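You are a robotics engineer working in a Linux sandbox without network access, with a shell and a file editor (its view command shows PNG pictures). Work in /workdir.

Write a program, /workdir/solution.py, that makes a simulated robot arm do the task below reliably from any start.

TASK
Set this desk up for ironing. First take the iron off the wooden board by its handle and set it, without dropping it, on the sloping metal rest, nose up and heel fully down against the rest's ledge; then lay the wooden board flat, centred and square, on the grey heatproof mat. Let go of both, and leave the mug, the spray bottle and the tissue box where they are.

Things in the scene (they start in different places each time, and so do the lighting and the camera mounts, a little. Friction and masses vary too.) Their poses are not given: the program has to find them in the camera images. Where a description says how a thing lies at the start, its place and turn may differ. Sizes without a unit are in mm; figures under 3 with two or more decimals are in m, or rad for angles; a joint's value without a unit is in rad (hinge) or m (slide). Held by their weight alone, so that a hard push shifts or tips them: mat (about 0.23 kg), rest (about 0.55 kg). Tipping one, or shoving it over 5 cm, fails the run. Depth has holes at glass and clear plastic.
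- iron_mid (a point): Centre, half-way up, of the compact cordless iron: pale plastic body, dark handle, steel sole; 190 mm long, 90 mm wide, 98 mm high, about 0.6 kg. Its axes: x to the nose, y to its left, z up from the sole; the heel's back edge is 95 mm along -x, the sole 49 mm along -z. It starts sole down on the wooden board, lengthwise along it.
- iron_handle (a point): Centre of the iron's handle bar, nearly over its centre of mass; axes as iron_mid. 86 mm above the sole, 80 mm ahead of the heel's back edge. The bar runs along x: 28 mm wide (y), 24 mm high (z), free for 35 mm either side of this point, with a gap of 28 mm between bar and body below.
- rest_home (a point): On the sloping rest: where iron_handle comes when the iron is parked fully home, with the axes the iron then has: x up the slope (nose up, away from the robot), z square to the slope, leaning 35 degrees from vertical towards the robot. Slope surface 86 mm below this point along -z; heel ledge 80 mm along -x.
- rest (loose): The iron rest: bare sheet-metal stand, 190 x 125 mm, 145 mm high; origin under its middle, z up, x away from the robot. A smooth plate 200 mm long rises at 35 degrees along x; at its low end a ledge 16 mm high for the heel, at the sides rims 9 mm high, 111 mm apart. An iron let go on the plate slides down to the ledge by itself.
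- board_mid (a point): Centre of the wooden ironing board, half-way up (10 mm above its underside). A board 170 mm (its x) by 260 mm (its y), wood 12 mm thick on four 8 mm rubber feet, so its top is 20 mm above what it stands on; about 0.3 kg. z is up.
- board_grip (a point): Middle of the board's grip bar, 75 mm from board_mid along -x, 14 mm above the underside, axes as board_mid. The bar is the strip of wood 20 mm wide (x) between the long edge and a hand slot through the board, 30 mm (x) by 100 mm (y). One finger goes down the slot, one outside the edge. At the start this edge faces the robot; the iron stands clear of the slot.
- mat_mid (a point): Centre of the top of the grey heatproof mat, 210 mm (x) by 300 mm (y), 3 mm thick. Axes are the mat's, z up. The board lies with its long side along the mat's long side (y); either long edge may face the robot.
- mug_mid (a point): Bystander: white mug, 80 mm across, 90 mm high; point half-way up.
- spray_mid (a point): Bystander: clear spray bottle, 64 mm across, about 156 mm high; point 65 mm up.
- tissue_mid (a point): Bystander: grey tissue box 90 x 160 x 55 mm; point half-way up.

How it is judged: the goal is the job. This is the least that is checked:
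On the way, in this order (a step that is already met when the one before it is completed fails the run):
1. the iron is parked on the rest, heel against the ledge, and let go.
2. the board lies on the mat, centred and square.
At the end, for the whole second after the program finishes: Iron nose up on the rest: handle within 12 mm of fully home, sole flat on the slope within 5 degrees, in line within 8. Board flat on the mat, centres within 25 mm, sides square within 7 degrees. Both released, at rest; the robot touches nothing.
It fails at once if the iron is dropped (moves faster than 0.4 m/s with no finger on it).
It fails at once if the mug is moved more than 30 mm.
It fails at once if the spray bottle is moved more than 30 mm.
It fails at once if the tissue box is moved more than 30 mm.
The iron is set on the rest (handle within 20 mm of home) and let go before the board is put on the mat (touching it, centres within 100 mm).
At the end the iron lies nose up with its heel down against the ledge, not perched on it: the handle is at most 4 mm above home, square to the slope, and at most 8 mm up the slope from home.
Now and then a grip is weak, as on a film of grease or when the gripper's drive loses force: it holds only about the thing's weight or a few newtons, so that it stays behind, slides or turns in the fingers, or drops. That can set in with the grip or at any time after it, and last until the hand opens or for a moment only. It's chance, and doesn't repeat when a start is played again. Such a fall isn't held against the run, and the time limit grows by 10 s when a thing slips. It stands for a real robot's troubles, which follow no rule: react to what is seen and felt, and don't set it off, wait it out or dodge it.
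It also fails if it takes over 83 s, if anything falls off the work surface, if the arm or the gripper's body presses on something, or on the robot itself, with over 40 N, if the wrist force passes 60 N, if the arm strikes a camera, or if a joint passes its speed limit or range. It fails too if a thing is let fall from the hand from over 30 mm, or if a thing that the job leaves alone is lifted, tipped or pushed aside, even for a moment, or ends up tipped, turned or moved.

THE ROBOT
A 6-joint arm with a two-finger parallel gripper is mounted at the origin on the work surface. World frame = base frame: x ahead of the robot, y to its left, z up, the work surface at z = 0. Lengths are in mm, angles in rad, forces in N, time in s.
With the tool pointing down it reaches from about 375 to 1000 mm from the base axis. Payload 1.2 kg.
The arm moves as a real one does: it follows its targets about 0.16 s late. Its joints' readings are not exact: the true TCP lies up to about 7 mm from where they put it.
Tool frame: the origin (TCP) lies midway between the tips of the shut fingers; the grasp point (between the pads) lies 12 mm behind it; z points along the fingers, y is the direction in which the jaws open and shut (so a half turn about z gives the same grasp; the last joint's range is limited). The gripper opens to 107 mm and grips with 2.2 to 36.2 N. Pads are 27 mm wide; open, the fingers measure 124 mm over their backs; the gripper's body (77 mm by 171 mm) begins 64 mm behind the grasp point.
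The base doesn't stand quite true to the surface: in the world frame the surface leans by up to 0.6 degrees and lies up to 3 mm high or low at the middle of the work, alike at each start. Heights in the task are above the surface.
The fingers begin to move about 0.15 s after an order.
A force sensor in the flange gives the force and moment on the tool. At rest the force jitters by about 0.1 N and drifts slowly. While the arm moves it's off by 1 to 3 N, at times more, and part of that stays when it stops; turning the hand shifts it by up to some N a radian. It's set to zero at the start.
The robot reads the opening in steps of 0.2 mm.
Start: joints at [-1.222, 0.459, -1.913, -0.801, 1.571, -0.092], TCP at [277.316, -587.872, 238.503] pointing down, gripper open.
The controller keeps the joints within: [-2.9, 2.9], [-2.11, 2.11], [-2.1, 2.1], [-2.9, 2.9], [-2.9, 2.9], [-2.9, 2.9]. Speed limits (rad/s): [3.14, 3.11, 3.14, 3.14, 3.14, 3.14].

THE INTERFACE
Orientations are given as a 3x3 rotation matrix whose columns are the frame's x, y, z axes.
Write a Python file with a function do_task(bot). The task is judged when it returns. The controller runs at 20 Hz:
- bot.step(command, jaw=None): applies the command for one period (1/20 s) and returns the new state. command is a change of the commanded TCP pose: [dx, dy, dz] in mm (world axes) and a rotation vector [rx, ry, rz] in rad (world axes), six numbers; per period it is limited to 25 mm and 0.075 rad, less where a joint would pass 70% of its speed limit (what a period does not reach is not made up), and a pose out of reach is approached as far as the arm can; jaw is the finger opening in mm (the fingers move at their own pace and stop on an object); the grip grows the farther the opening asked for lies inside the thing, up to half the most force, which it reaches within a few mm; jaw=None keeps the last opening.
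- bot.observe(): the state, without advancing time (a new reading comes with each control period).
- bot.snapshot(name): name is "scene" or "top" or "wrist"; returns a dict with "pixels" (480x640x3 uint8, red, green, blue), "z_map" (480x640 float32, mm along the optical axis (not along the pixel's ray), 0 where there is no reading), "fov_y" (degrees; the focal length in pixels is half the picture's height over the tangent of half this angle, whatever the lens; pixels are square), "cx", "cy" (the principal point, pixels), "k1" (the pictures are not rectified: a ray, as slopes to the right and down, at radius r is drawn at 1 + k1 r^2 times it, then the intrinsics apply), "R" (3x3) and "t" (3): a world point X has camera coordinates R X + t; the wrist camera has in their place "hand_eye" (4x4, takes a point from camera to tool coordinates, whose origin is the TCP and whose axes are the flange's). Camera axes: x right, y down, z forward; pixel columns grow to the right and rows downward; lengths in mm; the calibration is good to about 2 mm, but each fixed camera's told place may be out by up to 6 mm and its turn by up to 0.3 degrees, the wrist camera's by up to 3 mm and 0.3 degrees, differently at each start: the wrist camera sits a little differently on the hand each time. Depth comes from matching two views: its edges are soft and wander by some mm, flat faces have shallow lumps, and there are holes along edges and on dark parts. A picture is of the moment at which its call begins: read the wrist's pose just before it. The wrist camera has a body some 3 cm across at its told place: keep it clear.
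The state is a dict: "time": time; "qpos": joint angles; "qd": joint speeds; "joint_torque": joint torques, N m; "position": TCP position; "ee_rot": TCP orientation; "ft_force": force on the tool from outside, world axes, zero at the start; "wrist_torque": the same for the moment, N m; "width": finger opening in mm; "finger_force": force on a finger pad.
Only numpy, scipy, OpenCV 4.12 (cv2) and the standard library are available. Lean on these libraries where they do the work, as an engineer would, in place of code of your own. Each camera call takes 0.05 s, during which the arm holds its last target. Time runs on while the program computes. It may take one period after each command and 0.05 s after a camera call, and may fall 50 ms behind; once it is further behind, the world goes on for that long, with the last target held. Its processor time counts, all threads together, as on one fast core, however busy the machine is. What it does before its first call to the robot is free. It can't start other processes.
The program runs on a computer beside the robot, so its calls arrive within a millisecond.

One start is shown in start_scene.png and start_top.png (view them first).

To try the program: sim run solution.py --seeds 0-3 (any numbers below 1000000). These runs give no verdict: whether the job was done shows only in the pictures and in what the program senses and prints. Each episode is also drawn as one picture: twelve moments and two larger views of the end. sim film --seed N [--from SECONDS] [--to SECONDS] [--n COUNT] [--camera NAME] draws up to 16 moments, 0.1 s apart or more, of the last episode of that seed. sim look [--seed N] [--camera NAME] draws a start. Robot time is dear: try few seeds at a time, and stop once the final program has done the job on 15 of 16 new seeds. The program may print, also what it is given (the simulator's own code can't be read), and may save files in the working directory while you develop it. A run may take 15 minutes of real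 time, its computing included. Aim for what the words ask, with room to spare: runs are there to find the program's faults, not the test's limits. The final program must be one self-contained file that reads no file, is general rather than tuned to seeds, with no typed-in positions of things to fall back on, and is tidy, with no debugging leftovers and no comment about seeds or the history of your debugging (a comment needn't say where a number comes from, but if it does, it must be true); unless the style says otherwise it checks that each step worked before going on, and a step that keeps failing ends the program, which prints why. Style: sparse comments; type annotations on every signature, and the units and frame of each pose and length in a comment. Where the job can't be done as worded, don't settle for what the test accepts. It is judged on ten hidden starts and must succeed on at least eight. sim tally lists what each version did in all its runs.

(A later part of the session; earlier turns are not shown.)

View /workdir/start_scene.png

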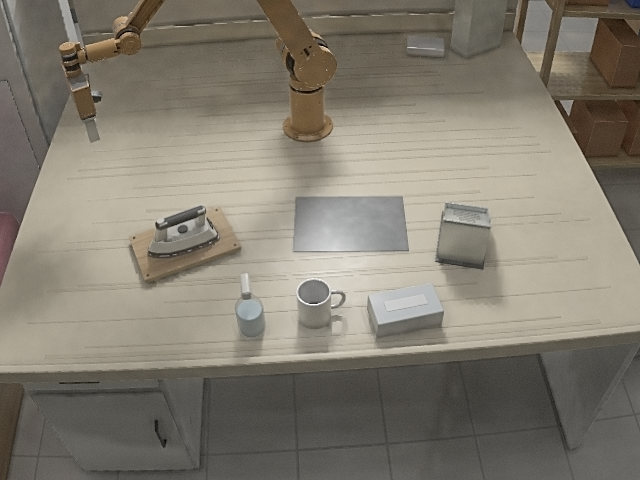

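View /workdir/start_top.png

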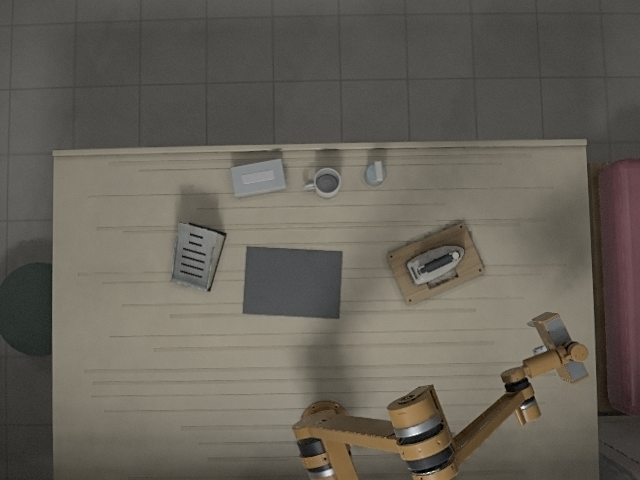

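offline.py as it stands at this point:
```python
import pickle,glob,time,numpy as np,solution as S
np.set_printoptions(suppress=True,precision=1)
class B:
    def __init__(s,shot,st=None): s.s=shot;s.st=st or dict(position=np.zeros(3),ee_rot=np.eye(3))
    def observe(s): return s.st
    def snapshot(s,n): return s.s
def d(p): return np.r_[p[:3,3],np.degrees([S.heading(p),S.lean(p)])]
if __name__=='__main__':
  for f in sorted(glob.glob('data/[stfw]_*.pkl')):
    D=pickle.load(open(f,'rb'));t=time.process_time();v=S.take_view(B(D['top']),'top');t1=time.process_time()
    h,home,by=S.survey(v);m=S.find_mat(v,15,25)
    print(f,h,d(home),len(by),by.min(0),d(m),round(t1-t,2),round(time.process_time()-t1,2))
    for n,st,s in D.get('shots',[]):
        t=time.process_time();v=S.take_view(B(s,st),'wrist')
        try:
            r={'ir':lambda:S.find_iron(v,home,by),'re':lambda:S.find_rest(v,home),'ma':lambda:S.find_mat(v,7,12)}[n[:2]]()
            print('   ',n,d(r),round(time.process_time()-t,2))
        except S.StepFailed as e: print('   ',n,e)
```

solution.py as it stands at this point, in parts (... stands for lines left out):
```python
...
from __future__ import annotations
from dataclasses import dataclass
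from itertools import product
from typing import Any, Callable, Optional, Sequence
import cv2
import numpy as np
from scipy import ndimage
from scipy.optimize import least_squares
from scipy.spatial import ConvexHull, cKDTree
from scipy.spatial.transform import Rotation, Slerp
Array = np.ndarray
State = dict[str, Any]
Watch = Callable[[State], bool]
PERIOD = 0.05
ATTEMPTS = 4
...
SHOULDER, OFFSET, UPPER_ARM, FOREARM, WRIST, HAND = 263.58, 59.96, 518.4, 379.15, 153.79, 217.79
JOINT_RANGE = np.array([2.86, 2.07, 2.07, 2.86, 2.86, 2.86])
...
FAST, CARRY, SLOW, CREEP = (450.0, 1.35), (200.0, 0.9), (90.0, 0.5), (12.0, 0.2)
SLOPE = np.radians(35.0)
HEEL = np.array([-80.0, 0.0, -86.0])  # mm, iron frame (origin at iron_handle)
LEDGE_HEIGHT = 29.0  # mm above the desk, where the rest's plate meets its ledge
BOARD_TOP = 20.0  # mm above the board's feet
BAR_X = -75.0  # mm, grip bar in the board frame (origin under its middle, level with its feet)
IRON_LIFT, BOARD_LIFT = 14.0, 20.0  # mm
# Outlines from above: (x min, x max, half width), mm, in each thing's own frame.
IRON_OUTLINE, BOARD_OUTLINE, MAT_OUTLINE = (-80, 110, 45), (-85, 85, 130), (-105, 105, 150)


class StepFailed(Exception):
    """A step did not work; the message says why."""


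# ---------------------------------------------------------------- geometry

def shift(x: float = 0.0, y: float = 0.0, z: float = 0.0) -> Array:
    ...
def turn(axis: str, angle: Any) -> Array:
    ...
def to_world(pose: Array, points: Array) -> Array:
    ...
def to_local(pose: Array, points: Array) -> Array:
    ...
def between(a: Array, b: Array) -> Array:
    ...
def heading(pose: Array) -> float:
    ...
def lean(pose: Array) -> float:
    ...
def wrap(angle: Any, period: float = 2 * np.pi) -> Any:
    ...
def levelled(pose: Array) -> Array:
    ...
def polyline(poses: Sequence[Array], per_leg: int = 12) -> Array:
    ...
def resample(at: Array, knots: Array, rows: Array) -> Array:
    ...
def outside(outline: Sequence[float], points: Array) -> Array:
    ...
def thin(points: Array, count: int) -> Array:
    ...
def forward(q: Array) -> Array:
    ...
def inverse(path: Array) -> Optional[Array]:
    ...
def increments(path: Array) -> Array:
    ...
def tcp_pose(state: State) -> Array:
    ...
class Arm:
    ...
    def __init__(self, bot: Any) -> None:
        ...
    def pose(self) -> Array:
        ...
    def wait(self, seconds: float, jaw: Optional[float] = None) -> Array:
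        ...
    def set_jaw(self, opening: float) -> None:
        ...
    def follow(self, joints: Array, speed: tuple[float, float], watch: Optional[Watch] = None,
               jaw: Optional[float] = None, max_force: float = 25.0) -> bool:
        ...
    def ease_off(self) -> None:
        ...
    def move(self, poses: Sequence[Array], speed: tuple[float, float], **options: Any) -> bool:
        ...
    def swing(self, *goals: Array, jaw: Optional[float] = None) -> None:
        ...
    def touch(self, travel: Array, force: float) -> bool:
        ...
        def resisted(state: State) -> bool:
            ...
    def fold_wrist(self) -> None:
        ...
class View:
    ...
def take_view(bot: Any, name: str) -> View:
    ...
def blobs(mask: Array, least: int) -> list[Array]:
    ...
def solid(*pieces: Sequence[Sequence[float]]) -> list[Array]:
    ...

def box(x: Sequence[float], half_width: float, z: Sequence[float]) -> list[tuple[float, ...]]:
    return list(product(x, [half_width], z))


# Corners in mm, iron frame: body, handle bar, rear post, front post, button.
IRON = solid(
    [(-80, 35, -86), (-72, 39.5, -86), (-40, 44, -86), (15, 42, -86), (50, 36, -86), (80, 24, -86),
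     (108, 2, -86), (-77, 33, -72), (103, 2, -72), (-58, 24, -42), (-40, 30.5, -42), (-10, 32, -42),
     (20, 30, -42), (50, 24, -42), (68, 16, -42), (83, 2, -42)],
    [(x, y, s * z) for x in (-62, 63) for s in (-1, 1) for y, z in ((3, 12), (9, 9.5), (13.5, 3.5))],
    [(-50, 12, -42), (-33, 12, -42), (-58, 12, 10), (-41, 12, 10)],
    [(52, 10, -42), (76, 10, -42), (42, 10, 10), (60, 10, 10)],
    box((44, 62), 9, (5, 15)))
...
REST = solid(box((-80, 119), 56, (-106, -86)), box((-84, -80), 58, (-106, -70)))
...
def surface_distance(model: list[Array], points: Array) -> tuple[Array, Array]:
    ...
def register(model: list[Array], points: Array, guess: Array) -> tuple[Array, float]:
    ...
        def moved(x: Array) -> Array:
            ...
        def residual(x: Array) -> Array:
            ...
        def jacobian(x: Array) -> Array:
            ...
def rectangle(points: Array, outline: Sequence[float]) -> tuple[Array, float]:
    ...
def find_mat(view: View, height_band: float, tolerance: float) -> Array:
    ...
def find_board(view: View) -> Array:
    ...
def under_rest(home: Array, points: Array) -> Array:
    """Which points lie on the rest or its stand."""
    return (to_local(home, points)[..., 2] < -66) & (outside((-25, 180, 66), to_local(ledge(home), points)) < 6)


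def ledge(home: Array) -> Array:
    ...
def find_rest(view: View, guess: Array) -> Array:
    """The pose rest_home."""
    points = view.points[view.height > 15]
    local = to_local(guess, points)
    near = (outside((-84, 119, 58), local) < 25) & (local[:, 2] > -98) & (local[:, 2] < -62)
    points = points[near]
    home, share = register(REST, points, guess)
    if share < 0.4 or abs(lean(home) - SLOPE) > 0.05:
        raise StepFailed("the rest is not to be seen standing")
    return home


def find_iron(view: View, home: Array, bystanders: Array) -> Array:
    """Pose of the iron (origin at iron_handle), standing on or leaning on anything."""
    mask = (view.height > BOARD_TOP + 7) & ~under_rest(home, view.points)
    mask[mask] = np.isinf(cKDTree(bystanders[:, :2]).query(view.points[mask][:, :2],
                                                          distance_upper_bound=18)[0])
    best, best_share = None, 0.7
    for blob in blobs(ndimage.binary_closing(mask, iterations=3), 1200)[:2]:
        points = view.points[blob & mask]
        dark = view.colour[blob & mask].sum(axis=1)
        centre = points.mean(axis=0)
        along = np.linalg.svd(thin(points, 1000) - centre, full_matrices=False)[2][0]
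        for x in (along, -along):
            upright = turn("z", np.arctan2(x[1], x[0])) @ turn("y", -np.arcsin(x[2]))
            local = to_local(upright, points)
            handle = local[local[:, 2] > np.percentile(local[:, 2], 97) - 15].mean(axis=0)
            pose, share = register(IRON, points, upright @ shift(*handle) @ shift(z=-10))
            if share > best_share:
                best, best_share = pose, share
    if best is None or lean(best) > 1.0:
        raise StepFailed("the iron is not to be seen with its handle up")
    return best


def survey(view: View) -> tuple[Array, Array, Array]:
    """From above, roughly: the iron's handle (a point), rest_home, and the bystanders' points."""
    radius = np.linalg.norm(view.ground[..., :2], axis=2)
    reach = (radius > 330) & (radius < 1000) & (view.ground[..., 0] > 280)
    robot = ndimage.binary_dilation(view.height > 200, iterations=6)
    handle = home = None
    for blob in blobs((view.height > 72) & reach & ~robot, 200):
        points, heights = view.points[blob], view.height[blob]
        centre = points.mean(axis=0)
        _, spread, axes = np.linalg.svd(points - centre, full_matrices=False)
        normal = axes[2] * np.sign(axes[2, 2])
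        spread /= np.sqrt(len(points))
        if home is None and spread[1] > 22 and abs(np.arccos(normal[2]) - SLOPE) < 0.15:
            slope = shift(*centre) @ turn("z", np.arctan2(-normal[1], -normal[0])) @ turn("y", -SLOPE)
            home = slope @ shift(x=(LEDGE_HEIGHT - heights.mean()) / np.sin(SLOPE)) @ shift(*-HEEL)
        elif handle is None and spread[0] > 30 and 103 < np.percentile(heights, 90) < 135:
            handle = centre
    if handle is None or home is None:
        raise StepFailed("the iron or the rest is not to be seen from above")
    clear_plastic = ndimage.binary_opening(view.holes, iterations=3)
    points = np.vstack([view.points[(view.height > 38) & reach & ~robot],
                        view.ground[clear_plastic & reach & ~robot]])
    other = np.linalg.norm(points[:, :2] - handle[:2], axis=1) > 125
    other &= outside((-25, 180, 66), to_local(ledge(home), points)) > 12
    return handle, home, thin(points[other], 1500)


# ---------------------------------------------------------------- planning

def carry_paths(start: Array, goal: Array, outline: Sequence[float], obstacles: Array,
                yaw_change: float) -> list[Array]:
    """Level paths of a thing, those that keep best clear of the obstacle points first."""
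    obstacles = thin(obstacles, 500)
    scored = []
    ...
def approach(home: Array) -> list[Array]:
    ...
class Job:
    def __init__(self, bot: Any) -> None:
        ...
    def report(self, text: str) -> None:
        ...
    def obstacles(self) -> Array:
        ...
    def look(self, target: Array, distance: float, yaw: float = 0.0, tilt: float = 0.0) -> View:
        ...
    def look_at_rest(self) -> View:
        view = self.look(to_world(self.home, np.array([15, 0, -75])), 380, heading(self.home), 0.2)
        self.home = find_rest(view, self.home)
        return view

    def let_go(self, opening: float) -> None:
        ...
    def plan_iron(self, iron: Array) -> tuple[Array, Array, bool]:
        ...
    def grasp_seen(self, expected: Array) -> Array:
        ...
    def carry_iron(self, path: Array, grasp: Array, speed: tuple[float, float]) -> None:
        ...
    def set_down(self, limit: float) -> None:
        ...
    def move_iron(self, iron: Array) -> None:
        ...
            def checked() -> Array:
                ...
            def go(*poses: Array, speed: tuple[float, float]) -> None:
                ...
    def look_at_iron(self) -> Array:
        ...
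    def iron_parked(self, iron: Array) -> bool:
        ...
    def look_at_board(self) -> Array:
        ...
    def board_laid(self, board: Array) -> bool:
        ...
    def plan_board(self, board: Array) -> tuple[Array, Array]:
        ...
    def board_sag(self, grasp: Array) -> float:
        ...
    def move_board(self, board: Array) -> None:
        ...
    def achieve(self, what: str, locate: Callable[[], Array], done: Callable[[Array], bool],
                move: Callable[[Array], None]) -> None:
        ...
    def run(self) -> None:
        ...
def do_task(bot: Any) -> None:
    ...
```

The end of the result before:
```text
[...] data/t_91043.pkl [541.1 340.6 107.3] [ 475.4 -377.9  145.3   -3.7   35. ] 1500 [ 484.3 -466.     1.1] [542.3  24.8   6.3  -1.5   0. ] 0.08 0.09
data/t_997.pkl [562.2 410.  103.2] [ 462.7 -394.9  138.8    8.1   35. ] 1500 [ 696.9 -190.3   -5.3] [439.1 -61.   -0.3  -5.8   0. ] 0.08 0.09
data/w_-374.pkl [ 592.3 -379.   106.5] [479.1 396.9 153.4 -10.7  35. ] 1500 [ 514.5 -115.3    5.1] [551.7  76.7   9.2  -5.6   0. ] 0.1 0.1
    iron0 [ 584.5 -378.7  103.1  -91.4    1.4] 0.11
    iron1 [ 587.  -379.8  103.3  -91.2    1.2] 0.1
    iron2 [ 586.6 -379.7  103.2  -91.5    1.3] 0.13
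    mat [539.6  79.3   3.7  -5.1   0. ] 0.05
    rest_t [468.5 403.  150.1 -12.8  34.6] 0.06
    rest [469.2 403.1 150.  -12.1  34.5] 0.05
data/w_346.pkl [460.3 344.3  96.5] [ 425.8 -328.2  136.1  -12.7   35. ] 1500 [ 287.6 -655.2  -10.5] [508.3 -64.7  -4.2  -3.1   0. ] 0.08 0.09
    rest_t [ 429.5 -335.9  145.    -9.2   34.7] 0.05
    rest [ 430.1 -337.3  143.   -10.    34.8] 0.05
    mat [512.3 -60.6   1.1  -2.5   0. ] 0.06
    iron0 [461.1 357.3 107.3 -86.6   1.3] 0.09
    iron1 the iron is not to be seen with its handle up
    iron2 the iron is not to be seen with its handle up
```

```bash
cd /workdir; python3 - <<'E'
s=open('solution.py').read()
a=s.index("    robot = ndimage.binary_dilation");b=s.index("# ---------------------------------------------------------------- planning")
s=s[:a]+'''    robot = ndimage.binary_dilation(view.height > 200, iterations=6)
    handle = home = None
    for blob in blobs((view.height > 72) & reach & ~robot, 200):
        points, heights = view.points[blob], view.height[blob]
        core = ndimage.binary_erosion(blob, iterations=6)
        if home is None and core.sum() > 250:
            centre = view.points[core].mean(axis=0)
            rise = np.linalg.lstsq(view.points[core][:, :2] - centre[:2],
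                                   view.points[core][:, 2] - centre[2], rcond=None)[0]
            if abs(np.arctan(np.hypot(*rise)) - SLOPE) < 0.15:
                plate = shift(*centre) @ turn("z", np.arctan2(rise[1], rise[0])) @ turn("y", -SLOPE)
                down = (view.height[core].mean() - LEDGE_HEIGHT) / np.sin(SLOPE)
                home = plate @ shift(x=-down) @ shift(*-HEEL)
                continue
        if handle is None and np.ptp(points[:, :2], axis=0).max() > 95 and 103 < np.percentile(heights, 90) < 135:
            handle = points.mean(axis=0)
    if handle is None or home is None:
        raise StepFailed("the iron or the rest is not to be seen from above")
    clear_plastic = ndimage.binary_opening(view.holes, iterations=3)
    places = np.where(view.holes[..., None], view.ground, view.points)
    points = np.vstack([places[blob] for blob in blobs(((view.height > 38) | clear_plastic) & reach, 60)
                        if not (blob & robot).any()])
    other = np.linalg.norm(points[:, :2] - handle[:2], axis=1) > 125
    other &= outside(REST_OUTLINE, to_local(ledge(home), points)) > 25
    return handle, home, thin(points[other], 1500)


'''+s[b:]
s=s.replace("(-25, 180, 66)","REST_OUTLINE").replace("class StepFailed","REST_OUTLINE = (-25, 180, 66)  # mm, from the foot of the ledge\n\n\nclass StepFailed",1).replace("(-105, 105, 150)\n\n\n","(-105, 105, 150)\n")
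s=s.replace("        dark = view.colour[blob & mask].sum(axis=1)\n","")
open('solution.py','w').write(s)
E
OMP_NUM_THREADS=1 OPENBLAS_NUM_THREADS=1 python3 offline.py | grep data
cat > res.py <<'E'
from offline import *
import cv2
ims=[]
for f in ('data/f_-217.pkl','data/w_-374.pkl'):
    D=pickle.load(open(f,'rb'));h,home,by=S.survey(S.take_view(B(D['top']),'top'))
    for n,st,s in D['shots'][:3]:
        v=S.take_view(B(s,st),'wrist');p=S.find_iron(v,home,by)
        m=np.abs(v.height)<2;c=np.linalg.lstsq(np.c_[v.points[m][:,:2],np.ones(m.sum())],v.points[m][:,2],rcond=None)[0]
        print(np.degrees(np.r_[-c[:2],1]@p[:3,:2]),p[2,3]-c@[*p[:2,3],1])
        d_=S.surface_distance(S.IRON,S.to_local(p,v.points.reshape(-1,3)))[0].reshape(240,320)
        im=cv2.applyColorMap(np.clip(d_*32+128,0,255).astype('u1'),cv2.COLORMAP_JET);im[~(v.height>27)]=0;ims.append(cv2.resize(im,None,fx=2,fy=2,interpolation=0))
cv2.imwrite('m.png',np.vstack([np.hstack(ims[:3]),np.hstack(ims[3:])]))
E
python3 res.py
```

View /workdir/m.png

```text
data/f_-217.pkl [ 600.7 -222.4  104.8] [493.1 405.  152.6 -10.5  35. ] 1500 [ 710.5 -137.3    3. ] [529.4 104.2   8.4  -6.9   0. ] 0.12 0.11
data/s_17992238193.pkl [ 573.4 -278.4   96.2] [439.8 360.5 147.3  10.7  35. ] 1500 [ 700.4 -148.6   -5. ] [537.1  30.4   1.    6.2   0. ] 0.11 0.11
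data/s_17992238201.pkl [ 600.2 -222.1  105.2] [492.9 405.1 152.5 -10.5  35. ] 1500 [ 708.4 -137.7    2.9] [529.4 104.2   8.4  -6.9   0. ] 0.1 0.12
data/t_100739.pkl [ 529.5 -395.3   93.8] [450.8 365.  145.9  -1.5  35. ] 1500 [ 704.8 -164.5   -4.5] [499.3   8.6   0.3  -4.3   0. ] 0.08 0.11
data/t_118423.pkl [602.6 279.3 103.4] [ 452.  -334.5  143.3   -4.4   35. ] 1500 [ 691.8 -195.1   -1.5] [602.8 -58.9   3.   -5.6   0. ] 0.07 0.1
data/t_125358.pkl [511.7 301.9 105.6] [ 489.8 -373.7  145.1    5.4   35. ] 1500 [ 673.9 -213.2   -0.3] [ 465.2 -117.6    4.9   -6.4    0. ] 0.08 0.1
data/t_147636.pkl [569.2 373.6 103.8] [ 421.2 -350.   142.3  -11.5   35. ] 1500 [ 695.2 -186.6   -1.9] [512.5 -11.7   2.8   2.    0. ] 0.08 0.1
data/t_156969.pkl [ 578.  -275.4   93.8] [468.5 336.1 140.2   3.3  35. ] 1500 [ 711.9 -158.9   -7. ] [446.   27.4  -2.4  -2.1   0. ] 0.09 0.11
data/t_174362.pkl [ 555.1 -418.2   96.9] [470.3 380.3 144.7   0.8  35. ] 1500 [ 703.7 -221.3   -4.4] [504.   26.8   0.7  -5.4   0. ] 0.07 0.1
data/t_223807.pkl [541.2 451.  105.7] [ 458.4 -346.1  146.1  -12.5   35. ] 1500 [ 435.7 -184.6    1.1] [501.4 -85.9   5.4   5.2   0. ] 0.08 0.11
data/t_23277.pkl [487.6 383.7 114.9] [ 503.5 -362.9  150.9    8.    35. ] 1500 [ 697.  -182.1    7.4] [527.5 -37.8  11.7  -5.8   0. ] 0.09 0.1
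data/t_268949.pkl [474.2 403.4 110.6] [ 475.3 -356.8  152.8  -14.1   35. ] 1500 [ 697.8 -185.2    6.7] [528.7 -77.7  11.    0.    0. ] 0.08 0.11
data/t_273768.pkl [ 510.5 -423.5  100.5] [460.3 365.7 151.2  -7.1  35. ] 1500 [ 707.5 -202.3   -0.3] [500.8 -42.8   5.3  -4.7   0. ] 0.09 0.11
data/t_56278.pkl [511.6 454.1 101.1] [ 457.4 -370.   138.6   19.1   35. ] 1500 [ 708.8 -137.4   -6.3] [440.8  68.8   0.3  -6.5   0. ] 0.08 0.11
data/t_66834.pkl [ 489.9 -292.8  106.8] [435.2 379.2 154.9  11.9  35. ] 1500 [ 724.4 -127.1    6.4] [462.  136.   11.   -3.4   0. ] 0.08 0.1
data/t_91043.pkl [541.1 340.6 107.3] [ 471.3 -376.3  145.4   -3.9   35. ] 1500 [ 693.1 -130.8    1.1] [542.3  24.8   6.3  -1.5   0. ] 0.08 0.11
data/t_997.pkl [562.2 410.  103.2] [ 462.4 -401.5  138.8   12.5   35. ] 1500 [ 697.  -190.3   -5.3] [439.1 -61.   -0.3  -5.8   0. ] 0.08 0.1
data/w_-374.pkl [ 592.3 -379.   106.5] [475.3 396.4 153.4  -9.6  35. ] 1500 [ 709.9 -115.8    5.1] [551.7  76.7   9.2  -5.6   0. ] 0.08 0.1
data/w_346.pkl [460.3 344.3  96.5] [ 423.3 -328.3  136.1  -13.2   35. ] 1500 [ 708.7 -115.8   -8.3] [508.3 -64.7  -4.2  -3.1   0. ] 0.09 0.11
[-0.  -1.4] 105.96764614903255
[0.  1.2] 106.06468400907401
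[ 0.1 -1.3] 106.17239846270853
[-0.   1.5] 105.83498553949603
[-0.1  1. ] 105.99972452461382
[-0.1  1.1] 105.86220272931259
```

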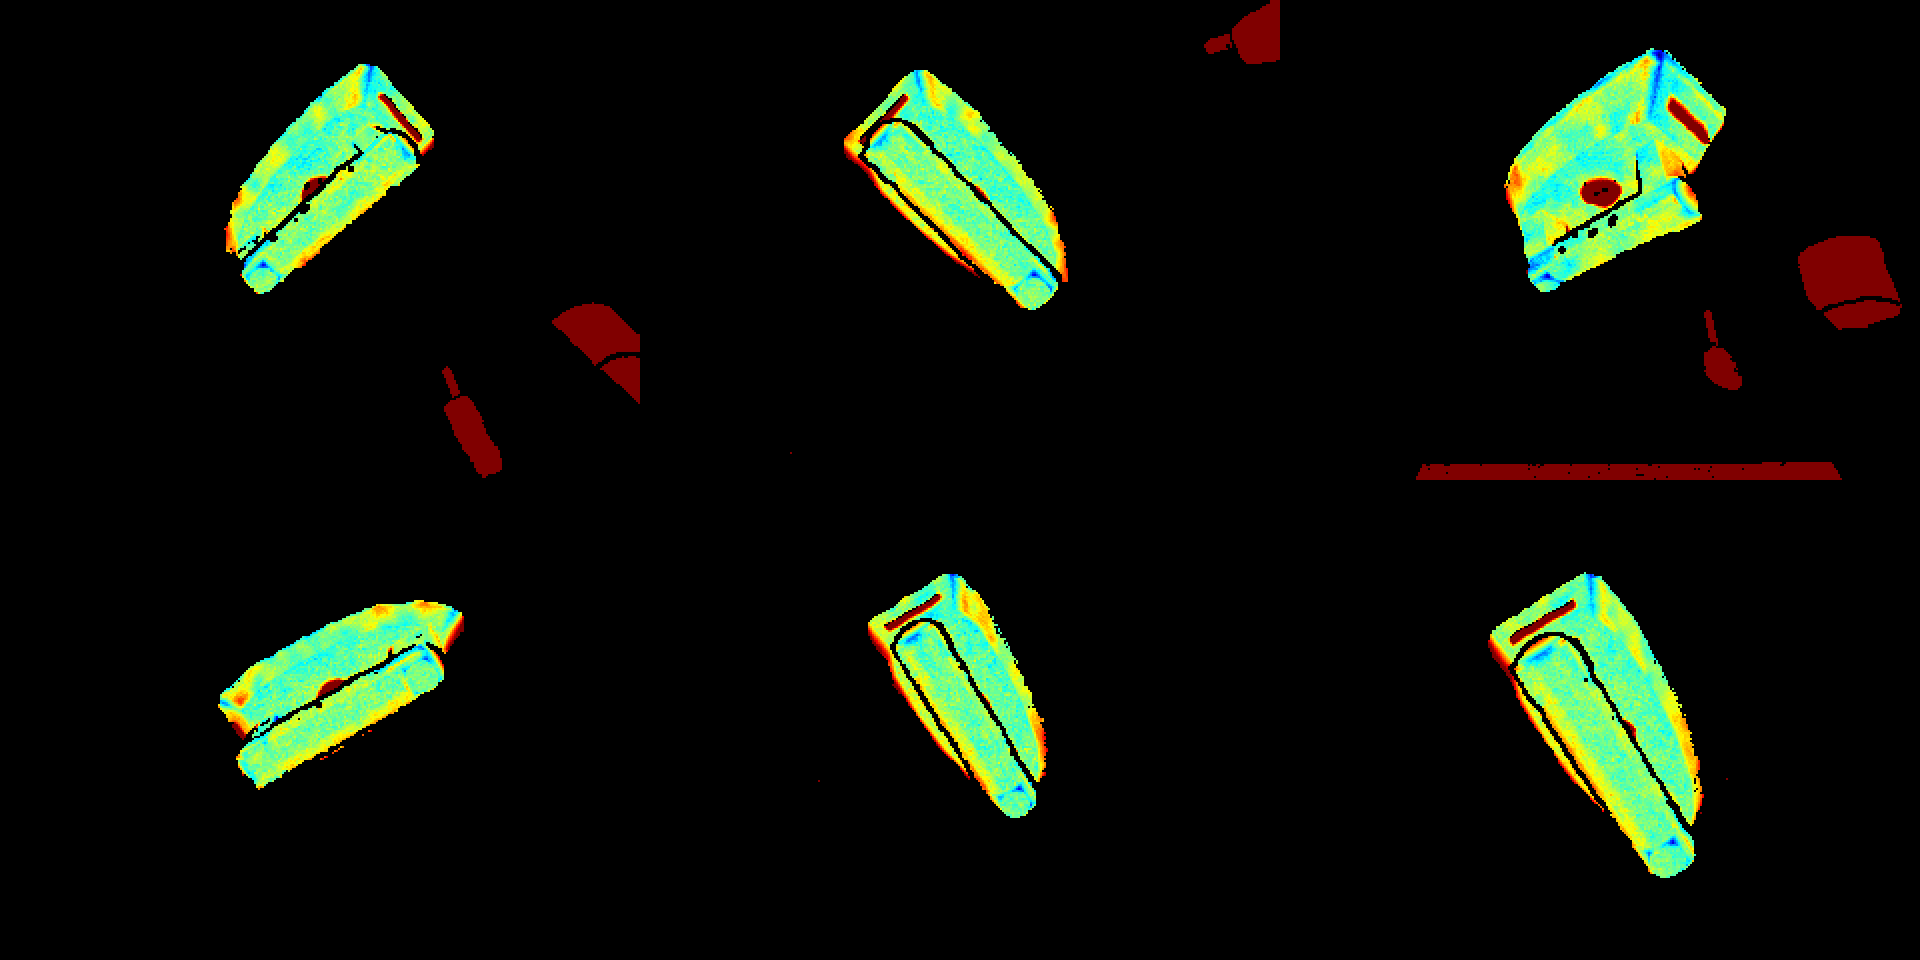

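```bash
cd /workdir; python3 - <<'E'
s=open('solution.py').read()
a=s.index("    [(-80, 35, -86)");b=s.index("    [(-50, 12, -42)")
s=s[:a]+'''    [(-80, 35, -86), (-72, 40, -86), (-40, 45, -86), (15, 43, -86), (50, 37, -86), (80, 25.5, -86),
     (110, 2, -86), (-77, 33, -72), (104, 2, -72), (-58, 24, -42), (-40, 31.5, -42), (-10, 33, -42),
     (20, 31, -42), (50, 25, -42), (68, 17.5, -42), (83, 2, -42)],
    [(x, y, s * z) for x in (-62, 63) for s in (-1, 1) for y, z in ((3.5, 12), (10, 9.5), (14, 4))],
'''+s[b:]
a=s.index("    local = to_local(guess, points)\n    near");b=s.index("    if share < 0.4")
s=s[:a]+'''    home = guess
    for margin, below in ((40, 18), (10, 5)):
        local = to_local(home, points)
        near = outside((-84, 119, 58), local) < margin
        near &= (local[:, 2] > HEEL[2] - below) & (local[:, 2] < HEEL[2] + 20)
        home, share = register(REST, points[near], home)
'''+s[b:]
s=s.replace('''        self.home = find_rest(view, self.home)
''','''        self.home = find_rest(view, self.home)
        apart = outside(REST_OUTLINE, to_local(ledge(self.home), self.bystanders)) > 25
        self.bystanders = self.bystanders[apart]
''').replace("    other &= outside(REST_OUTLINE, to_local(ledge(home), points)) > 25\n","")
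open('solution.py','w').write(s)
E
python3 res.py; OMP_NUM_THREADS=1 python3 offline.py | grep rest
cat > tail.py <<'E'

import pickle
_task = do_task
class Spy:
    def __init__(s, bot): s.b=bot; s.log=[]; s.shots=[]
    def step(s,c,jaw=None):
        st=s.b.step(c,jaw); s.log.append(st); return st
    def observe(s): return s.b.observe()
    def snapshot(s,n):
        st=s.b.observe(); x=s.b.snapshot(n); s.shots.append((n,st,x)); return x
def do_task(bot):
    np.set_printoptions(suppress=True)
    s=Spy(bot)
    try: _task(s)
    finally:
        n='data/r_%d.pkl'%int(abs(s.shots[0][2]['t'][0]*1e3)); print(n)
        pickle.dump(dict(log=s.log,shots=s.shots),open(n,'wb'))
E
cat > dev.sh <<'E'
cat solution.py tail.py > dev.py; sim run dev.py --seeds $1
E
sh dev.sh 0
```

```text
[-0.  -1.1] 105.9166442472522
[0.1 1. ] 106.01359493509655
[ 0. -1.] 106.10702914921501
[-0.   1.2] 105.79270931340479
[-0.   0.8] 105.93076618582018
[-0.1  0.9] 105.80762247680555
    rest1 [491.9 419.8 150.2 -16.1  35.1] 0.07
    rest_t [468.5 403.  150.1 -12.8  34.6] 0.07
    rest [469.  402.7 149.9 -11.5  34.5] 0.07
    rest_t [ 429.5 -335.5  145.    -9.7   34.7] 0.07
    rest [ 430.  -337.6  143.   -10.1   34.8] 0.06
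seed 0: ran (28.07 s, 0.12 s of it while the program computed)
  peaks (forces smoothed over 0.04 s; joint_speed as a share of its limit): {'wrist_N': 17.96, 'joint_speed': 0.43}
  printed:
      8.9 s  iron [ 206.  -581.7 -199.3] 35.9 -35.1
     12.4 s  in hand 0.97 [  0.3  -1.5 -18.8] [ 0.8 -0.3  0.7]
     16.8 s  in hand 0.98 [  0.3  -1.5 -18.8] [ 0.5 -0.2  0.4]
     18.1 s  in hand 0.97 [  0.5  -1.3 -18.8] [ 0.4 -1.   0.2]
     19.6 s  in hand 0.97 [  0.6  -1.4 -18.8] [ 0.4 -1.1  0.2]
     20.8 s  plate [10.9  0.1  8.6]
     21.5 s  ledge [11.3 -0.   8.5]
     24.3 s  the rest is not to be seen standing
     25.1 s  the rest is not to be seen standing
     25.9 s  the rest is not to be seen standing
     26.7 s  the rest is not to be seen standing
    Stopped: could not place the iron: the rest is not to be seen standing
    data/r_7645.pkl
seed 0 drawn, picture: /workdir/pics/film_20_0.png
1 run
```

```bash
cd /workdir; cat > show.py <<'E'
import pickle,sys,numpy as np,cv2
np.set_printoptions(suppress=True,precision=2,linewidth=200)
D=pickle.load(open(sys.argv[1],'rb'));a,b=float(sys.argv[2]),float(sys.argv[3]);k=int(sys.argv[4]) if len(sys.argv)>4 else 1
for s in [s for s in D['log'] if a<=s['time']<=b][::k]:
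    print('%.2f'%s['time'],s['position'].round(1),'F',s['ft_force'].round(1),'Mt',s['wrist_torque']@s['ee_rot'],'w %.1f f %.1f'%(s['width'],s['finger_force']))
im=[cv2.putText(x['pixels'][...,::-1].copy(),'%.1f'%st['time'],(5,25),0,1,(0,255,255),2) for n,st,x in D['shots'][1:]][:20]
while len(im)%4: im.append(im[0]*0)
cv2.imwrite('m.png',cv2.resize(np.vstack([np.hstack(im[i:i+4]) for i in range(0,len(im),4)]),None,fx=.7,fy=.7))
E
python3 show.py data/r_7645.pkl 10 19.5 3;python3 show.py data/r_7645.pkl 19.5 23
```

View /workdir/m.png

```text
10.02 [ 593.1 -218.8  130.1] F [ -1.1 -11.3  -0.8] Mt [ 0.27 -0.25 -0.1 ] w 62.1 f 0.0
10.17 [ 593.7 -219.2  129.7] F [ -0.6 -11.2   0.4] Mt [ 0.26 -0.26 -0.1 ] w 62.1 f 0.0
10.32 [ 594.3 -219.5  129.4] F [ -0.5 -12.1   0.4] Mt [ 0.28 -0.25 -0.1 ] w 62.1 f 0.0
10.47 [ 594.7 -219.7  124.3] F [  0.3 -11.    0.7] Mt [ 0.27 -0.26 -0.1 ] w 62.1 f 0.0
10.62 [ 594.4 -219.6  111.9] F [ -0.2 -12.4   0.5] Mt [ 0.27 -0.24 -0.1 ] w 62.1 f 0.0
10.77 [ 594.1 -219.4   98.3] F [ -1.2 -12.1   0.6] Mt [ 0.28 -0.25 -0.09] w 62.1 f 0.0
10.92 [ 594.  -219.4   88.9] F [  0.2 -12.   -0.2] Mt [ 0.27 -0.26 -0.1 ] w 62.1 f 0.0
11.07 [ 594.  -219.4   85.5] F [ -0.3 -11.6  -0.1] Mt [ 0.28 -0.26 -0.1 ] w 62.1 f 0.0
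11.22 [ 594.2 -219.5   85.3] F [ -0.9 -11.6  -0.6] Mt [ 0.28 -0.26 -0.1 ] w 62.1 f 0.0
11.37 [ 594.2 -219.5   85.3] F [ -1.  -11.8   0.1] Mt [ 0.28 -0.25 -0.1 ] w 49.0 f 0.0
11.52 [ 593.8 -219.8   85.3] F [ -2.3 -12.3   0.4] Mt [ 0.43 -0.19 -0.06] w 28.0 f 18.0
11.67 [ 593.8 -219.8   85.3] F [ -2.8 -12.4   1.5] Mt [ 0.46 -0.15 -0.05] w 28.0 f 18.0
11.82 [ 593.8 -219.8   85.4] F [ -1.8 -12.5  -2.3] Mt [ 0.44 -0.23 -0.05] w 28.0 f 18.0
11.97 [ 593.5 -219.3   88.5] F [ -0.5 -11.7  -7.6] Mt [ 0.26 -0.22 -0.09] w 28.0 f 18.0
12.12 [ 593.9 -219.5   95.7] F [ -0.  -11.7  -6.6] Mt [ 0.23 -0.25 -0.11] w 28.0 f 18.0
12.27 [ 594.2 -219.6   98.8] F [ -0.9 -11.9  -6.9] Mt [ 0.24 -0.24 -0.1 ] w 28.0 f 18.0
12.42 [ 594.  -219.6   99. ] F [ -1.  -11.4  -7.3] Mt [ 0.24 -0.23 -0.1 ] w 28.0 f 18.0
12.62 [ 594.  -219.5   99.1] F [ -0.4 -11.7  -6.5] Mt [ 0.26 -0.27 -0.1 ] w 28.0 f 18.0
12.77 [ 591.7 -215.    99.1] F [ -0.3 -12.7  -6.7] Mt [ 0.29 -0.35 -0.1 ] w 28.0 f 18.0
12.92 [ 585.9 -198.8  100.2] F [ -0.2 -13.5  -7.2] Mt [ 0.33 -0.36 -0.1 ] w 28.0 f 18.0
13.07 [ 576.9 -172.8  101.3] F [  0.6 -11.4  -6.6] Mt [ 0.28 -0.24 -0.11] w 28.0 f 18.0
13.22 [ 566.9 -144.5  101.9] F [ -0.4 -12.3  -6. ] Mt [ 0.28 -0.23 -0.1 ] w 28.0 f 18.0
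13.37 [ 556.6 -116.2  102. ] F [  0.3 -11.5  -7.4] Mt [ 0.28 -0.23 -0.1 ] w 28.0 f 18.0
13.52 [546.3 -88.  102.2] F [ -0.6 -10.5  -6.6] Mt [ 0.28 -0.22 -0.1 ] w 28.0 f 18.0
13.67 [536.  -59.8 102.3] F [  0.7 -11.7  -6.6] Mt [ 0.27 -0.21 -0.1 ] w 28.0 f 18.0
13.82 [525.7 -31.6 102.5] F [ -0.3 -13.   -7.1] Mt [ 0.29 -0.21 -0.1 ] w 28.0 f 18.0
13.97 [515.4  -3.4 102.6] F [ -0.5 -11.9  -5.2] Mt [ 0.28 -0.21 -0.09] w 28.0 f 18.0
14.12 [505.2  24.8 102.7] F [  1.1 -12.   -6.1] Mt [ 0.29 -0.21 -0.09] w 28.0 f 18.0
14.27 [494.9  52.9 102.9] F [  0.4 -13.1  -7. ] Mt [ 0.3 -0.2 -0.1] w 28.0 f 18.0
14.42 [484.7  81.1 103. ] F [  1.3 -11.7  -6.9] Mt [ 0.29 -0.19 -0.09] w 28.0 f 18.0
14.57 [474.4 109.3 103.1] F [  1.4 -12.4  -6.1] Mt [ 0.29 -0.2  -0.09] w 28.0 f 18.0
14.72 [464.1 137.4 103.3] F [  1.1 -12.5  -6.6] Mt [ 0.29 -0.18 -0.08] w 28.0 f 18.0
14.87 [453.8 165.6 103.4] F [  0.7 -12.2  -8. ] Mt [ 0.3  -0.2  -0.09] w 28.0 f 18.0
15.02 [443.4 193.7 103.8] F [  0.6 -12.7  -7.9] Mt [ 0.29 -0.19 -0.08] w 28.0 f 18.0
15.17 [433.2 221.9 104.3] F [  0.5 -10.3  -6.4] Mt [ 0.3  -0.18 -0.08] w 28.0 f 18.0
15.32 [423.  250.  104.4] F [  0.8 -11.4  -7.3] Mt [ 0.29 -0.16 -0.08] w 28.0 f 18.0
15.47 [412.7 278.2 104.6] F [  1.7 -11.4  -6.9] Mt [ 0.3  -0.16 -0.08] w 28.0 f 18.0
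15.62 [402.4 306.4 104.7] F [  3.9 -11.7  -5.9] Mt [ 0.3  -0.18 -0.09] w 28.0 f 18.0
15.77 [392.1 334.5 104.8] F [  2.4 -11.5  -6.6] Mt [ 0.3  -0.16 -0.09] w 28.0 f 18.0
15.92 [381.7 362.5 105. ] F [  3.1 -11.3  -7.6] Mt [ 0.43 -0.17 -0.05] w 28.0 f 18.0
16.07 [371.5 390.7 105.1] F [  2.7 -12.6  -6.6] Mt [ 0.53 -0.1  -0.05] w 28.0 f 18.0
16.22 [361.1 418.9 105.2] F [  2.1 -11.8  -6.8] Mt [ 0.42 -0.09 -0.04] w 28.0 f 18.0
16.37 [351.6 443.3 104.9] F [  1.5 -11.8  -6.7] Mt [ 0.34  0.07 -0.04] w 28.0 f 18.0
16.52 [346.3 457.1 104.2] F [ 1.9 -9.4 -6.3] Mt [ 0.19 -0.04 -0.08] w 28.0 f 18.0
16.67 [345.2 460.1 104. ] F [  2.3 -10.5  -6.7] Mt [ 0.28 -0.14 -0.07] w 28.0 f 18.0
16.87 [345.5 460.3 104.2] F [  2.4 -10.6  -7. ] Mt [ 0.29 -0.14 -0.08] w 28.0 f 18.0
17.02 [347.3 459.5 103.8] F [  0.1 -10.8  -6.4] Mt [ 0.48  0.4  -0.02] w 28.0 f 18.0
17.17 [357.  456.7 104.7] F [ 0.5 -9.8 -5.7] Mt [ 0.28  0.35 -0.08] w 28.0 f 18.1
17.32 [375.9 451.4 108.7] F [  1.6 -10.5  -6. ] Mt [ 0.29  0.29 -0.07] w 28.0 f 18.1
17.47 [397.4 445.4 114.2] F [  2.6 -10.6  -6. ] Mt [ 0.3   0.56 -0.08] w 28.0 f 18.1
17.62 [418.8 439.3 119.8] F [ 2.7 -9.4 -5. ] Mt [ 0.3   0.77 -0.07] w 28.0 f 18.1
17.77 [434.8 434.5 124.7] F [  1.5 -10.4  -4.8] Mt [ 0.29  0.93 -0.08] w 28.0 f 18.1
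17.92 [442.3 432.1 127.3] F [ 2.1 -9.8 -3.8] Mt [ 0.29  1.03 -0.08] w 28.0 f 18.1
18.07 [444.  431.5 128. ] F [ 1.7 -9.7 -3.4] Mt [ 0.29  1.12 -0.08] w 28.0 f 18.1
18.27 [444.4 431.4 128.4] F [  1.6 -10.1  -4.2] Mt [ 0.29  1.14 -0.07] w 28.0 f 18.1
18.42 [445.8 431.1 129.5] F [  0.7 -10.   -4.1] Mt [ 0.26  1.25 -0.08] w 28.0 f 18.1
18.57 [452.3 429.3 134.4] F [ 0.9 -9.6 -3.7] Mt [ 0.28  1.2  -0.08] w 28.0 f 18.1
18.72 [462.5 426.2 141.8] F [  1.4 -10.2  -3.9] Mt [ 0.31  1.17 -0.07] w 28.0 f 18.1
18.87 [473.2 422.9 149.6] F [ 1.4 -9.6 -4.3] Mt [ 0.3   1.14 -0.08] w 28.0 f 18.1
19.02 [483.6 419.9 156.2] F [  1.6 -11.   -3.9] Mt [ 0.3   1.11 -0.08] w 28.0 f 18.1
19.17 [492.3 417.3 158.4] F [  1.8 -10.1  -3.2] Mt [ 0.28  1.09 -0.07] w 28.0 f 18.1
19.32 [496.9 415.7 155.5] F [  1.4 -10.6  -4. ] Mt [ 0.3   1.15 -0.08] w 28.0 f 18.1
19.47 [498.  415.3 153.2] F [  1.3 -10.4  -3.7] Mt [ 0.3   1.16 -0.07] w 28.0 f 18.1
19.52 [498.1 415.4 153.2] F [  1.7 -10.1  -3.2] Mt [ 0.29  1.16 -0.07] w 28.0 f 18.1
19.57 [498.1 415.5 153.2] F [  1.9 -10.4  -3.2] Mt [ 0.28  1.14 -0.08] w 28.0 f 18.1
19.62 [498.2 415.5 153.2] F [  2.  -10.   -3.2] Mt [ 0.28  1.15 -0.08] w 28.0 f 18.1
19.72 [498.2 415.5 153.2] F [  1.7 -10.   -3. ] Mt [ 0.29  1.15 -0.08] w 28.0 f 18.1
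19.77 [498.3 415.5 153.2] F [  1.9 -10.   -3.3] Mt [ 0.29  1.17 -0.08] w 28.0 f 18.1
19.82 [498.5 415.5 153.1] F [  1.4 -10.4  -2.9] Mt [ 0.3   1.15 -0.08] w 28.0 f 18.1
19.87 [498.9 415.5 152.6] F [  1.3 -10.8  -3.4] Mt [ 0.3   1.15 -0.08] w 28.0 f 18.1
19.92 [499.4 415.3 151.6] F [  1.5 -10.3  -2.6] Mt [ 0.27  1.13 -0.08] w 28.0 f 18.1
19.97 [500.  415.  150.5] F [ 0.1 -9.9  1.1] Mt [ 0.4   0.73 -0.12] w 28.0 f 18.0
20.02 [500.7 414.8 149.3] F [-0.2 -9.3 -0.1] Mt [ 0.42  0.82 -0.1 ] w 28.0 f 18.0
20.07 [501.4 414.6 147.6] F [ 0.7 -9.5 -0.7] Mt [ 0.37  0.83 -0.11] w 28.0 f 18.0
20.12 [502.1 414.1 146.5] F [-2.3 -8.7 10.6] Mt [ 0.31  0.07 -0.13] w 28.0 f 18.0
20.17 [502.8 413.9 146.3] F [-3.  -9.1 13.7] Mt [ 0.5  -0.11 -0.17] w 28.0 f 18.0
20.22 [503.1 413.8 146.2] F [-3.5 -9.3 14.1] Mt [ 0.56 -0.12 -0.17] w 28.0 f 18.0
20.27 [503.3 413.8 146.2] F [-3.3 -9.4 14. ] Mt [ 0.61 -0.15 -0.18] w 28.0 f 18.0
20.32 [503.4 413.8 146.2] F [-3.4 -9.6 14.6] Mt [ 0.63 -0.15 -0.18] w 28.0 f 18.0
20.37 [503.5 413.8 146.2] F [-3.7 -9.8 14.7] Mt [ 0.66 -0.15 -0.19] w 28.0 f 18.0
20.42 [503.5 413.8 146.2] F [-3.6 -9.7 14.6] Mt [ 0.68 -0.15 -0.19] w 28.0 f 18.0
20.47 [503.5 413.8 146.2] F [ -3.6 -10.   14.4] Mt [ 0.67 -0.15 -0.18] w 28.0 f 18.0
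20.52 [503.5 413.8 146.2] F [-3.6 -9.8 14.5] Mt [ 0.68 -0.16 -0.19] w 28.0 f 18.0
20.57 [503.5 413.8 146.2] F [-3.7 -9.8 14.4] Mt [ 0.7  -0.15 -0.18] w 28.0 f 18.0
20.62 [503.5 413.8 146.2] F [-3.6 -9.6 14.8] Mt [ 0.68 -0.18 -0.2 ] w 28.0 f 18.0
20.67 [503.8 413.8 146.2] F [-3.7 -8.8 15.8] Mt [ 0.57 -0.24 -0.16] w 28.0 f 18.0
20.72 [504.  413.8 146.1] F [-4.  -9.4 17.1] Mt [ 0.56 -0.36 -0.18] w 28.0 f 18.0
20.77 [504.3 413.8 146.1] F [-4.7 -8.6 19.2] Mt [ 0.55 -0.46 -0.19] w 28.0 f 18.0
20.82 [504.7 413.7 146. ] F [-4.8 -8.8 20.6] Mt [ 0.5  -0.55 -0.2 ] w 28.0 f 18.0
20.87 [504.9 413.7 146.1] F [-3.9 -9.5 16.7] Mt [ 0.63 -0.3  -0.2 ] w 28.0 f 18.0
20.92 [504.9 413.8 146.2] F [ -2.4 -10.3   9.6] Mt [ 0.66  0.14 -0.09] w 28.0 f 18.0
20.97 [504.9 413.8 146.3] F [ -0.6 -10.7   6.1] Mt [ 0.58  0.34 -0.05] w 28.0 f 18.1
21.02 [504.9 413.7 146.4] F [ -0.4 -10.1   6.1] Mt [ 0.46  0.3  -0.04] w 28.0 f 18.1
21.07 [504.9 413.7 146.4] F [  0.1 -10.2   5.6] Mt [ 0.39  0.29 -0.05] w 28.0 f 18.1
21.12 [504.9 413.7 146.4] F [ 0.2 -9.8  5.2] Mt [ 0.36  0.28 -0.06] w 28.0 f 18.1
21.17 [504.9 413.7 146.4] F [ 0.4 -9.9  5.5] Mt [ 0.34  0.27 -0.06] w 28.0 f 18.1
21.22 [504.9 413.7 146.4] F [  0.9 -10.2   5.6] Mt [ 0.33  0.26 -0.06] w 28.0 f 18.1
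21.27 [504.9 413.7 146.4] F [ 0.7 -9.9  5.5] Mt [ 0.34  0.24 -0.05] w 28.0 f 18.1
21.32 [504.9 413.7 146.4] F [ 0.7 -9.7  5.4] Mt [ 0.3   0.15 -0.05] w 28.0 f 18.1
21.37 [504.8 413.6 146.3] F [ 1.2 -9.6  7.2] Mt [ 0.17 -0.04  0.  ] w 28.0 f 18.1
21.42 [504.6 413.5 146.2] F [ 2.2 -9.6  8.2] Mt [ 0.11 -0.32  0.06] w 28.0 f 18.1
21.47 [504.4 413.5 146.2] F [  2.5 -10.4   8.7] Mt [ 0.15 -0.46  0.08] w 28.0 f 18.1
21.52 [504.2 413.5 146.1] F [  2.1 -10.1   8.3] Mt [ 0.17 -0.2   0.05] w 28.0 f 18.1
21.57 [504.3 413.5 146.1] F [ 2.1 -9.5  7.6] Mt [ 0.19 -0.12  0.02] w 28.0 f 18.1
21.62 [504.3 413.5 146.2] F [ 1.4 -9.5  7.3] Mt [ 0.18 -0.02  0.03] w 28.0 f 18.1
21.67 [504.3 413.6 146. ] F [ 2.1 -9.5  2.1] Mt [ 0.18  0.28 -0.07] w 32.5 f 0.5
21.72 [504.2 413.7 145.9] F [ 2.2 -8.8  2. ] Mt [ 0.07  0.4  -0.1 ] w 40.9 f 0.8
21.77 [504.3 413.6 145.9] F [ 2.  -9.7  3.2] Mt [ 0.3   0.22 -0.08] w 50.7 f 0.0
21.82 [504.4 413.5 146. ] F [ 2.  -9.9  3. ] Mt [ 0.29  0.22 -0.08] w 58.0 f 0.0
21.87 [504.3 413.6 145.9] F [ 3.8 -8.7  2.3] Mt [ 0.03  0.24 -0.14] w 60.6 f 0.6
21.92 [504.5 413.4 146.1] F [  1.5 -10.3   3.5] Mt [ 0.31  0.23 -0.08] w 61.4 f 0.0
21.97 [504.6 413.4 146.2] F [  1.8 -10.3   3.2] Mt [ 0.3   0.21 -0.08] w 61.8 f 0.0
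22.02 [504.6 413.4 146.2] F [  1.8 -10.3   3. ] Mt [ 0.3   0.22 -0.08] w 61.8 f 0.0
22.07 [504.6 413.4 146.2] F [  2.  -10.3   3.4] Mt [ 0.3   0.22 -0.07] w 62.1 f 0.0
22.12 [504.6 413.4 146.3] F [  1.8 -10.4   3.1] Mt [ 0.3   0.22 -0.07] w 62.1 f 0.0
22.17 [504.6 413.3 146.3] F [  1.6 -10.2   3. ] Mt [ 0.31  0.22 -0.08] w 62.1 f 0.0
22.22 [504.4 413.2 146.6] F [  2.  -10.4   2.7] Mt [ 0.3   0.23 -0.07] w 62.1 f 0.0
22.27 [503.6 413.4 147.7] F [  2.1 -10.1   2.9] Mt [ 0.29  0.22 -0.07] w 62.1 f 0.0
22.32 [502.  413.9 150. ] F [ 2.6 -9.7  2.8] Mt [ 0.3   0.21 -0.07] w 62.1 f 0.0
22.37 [499.4 414.7 153.6] F [ 2.2 -9.   2.2] Mt [ 0.28  0.23 -0.08] w 62.1 f 0.0
22.42 [496.  415.8 158.6] F [  1.7 -10.4   1.9] Mt [ 0.29  0.22 -0.08] w 62.1 f 0.0
22.47 [491.9 417.3 164.6] F [  1.2 -10.    2. ] Mt [ 0.3   0.22 -0.07] w 62.1 f 0.0
22.52 [487.4 419.  171.3] F [ 1.9 -9.   3.2] Mt [ 0.28  0.21 -0.08] w 62.1 f 0.0
22.57 [483.1 420.7 177.9] F [  1.5 -10.3   3.8] Mt [ 0.31  0.21 -0.08] w 62.1 f 0.0
22.62 [479.2 422.1 183.7] F [  0.4 -10.6   3.6] Mt [ 0.3   0.22 -0.07] w 62.1 f 0.0
22.67 [476.1 423.3 188.4] F [  1.7 -10.5   3.2] Mt [ 0.3   0.21 -0.08] w 62.1 f 0.0
22.72 [473.7 424.  191.7] F [  1.9 -10.5   3.2] Mt [ 0.29  0.21 -0.08] w 62.1 f 0.0
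22.77 [472.2 424.4 193.7] F [  1.6 -10.3   3.7] Mt [ 0.3   0.21 -0.08] w 62.1 f 0.0
22.82 [471.3 424.5 194.7] F [ 2.4 -9.3  2.3] Mt [ 0.28  0.22 -0.07] w 62.1 f 0.0
22.87 [470.7 424.1 195.9] F [ 2.7 -9.4  2.2] Mt [ 0.3   0.25 -0.07] w 62.1 f 0.0
22.92 [470.5 423.8 198.3] F [  1.6 -10.3   2.8] Mt [ 0.3   0.23 -0.08] w 62.1 f 0.0
22.97 [470.5 423.9 201.9] F [  0.8 -10.8   2. ] Mt [ 0.31  0.22 -0.08] w 62.1 f 0.0
```

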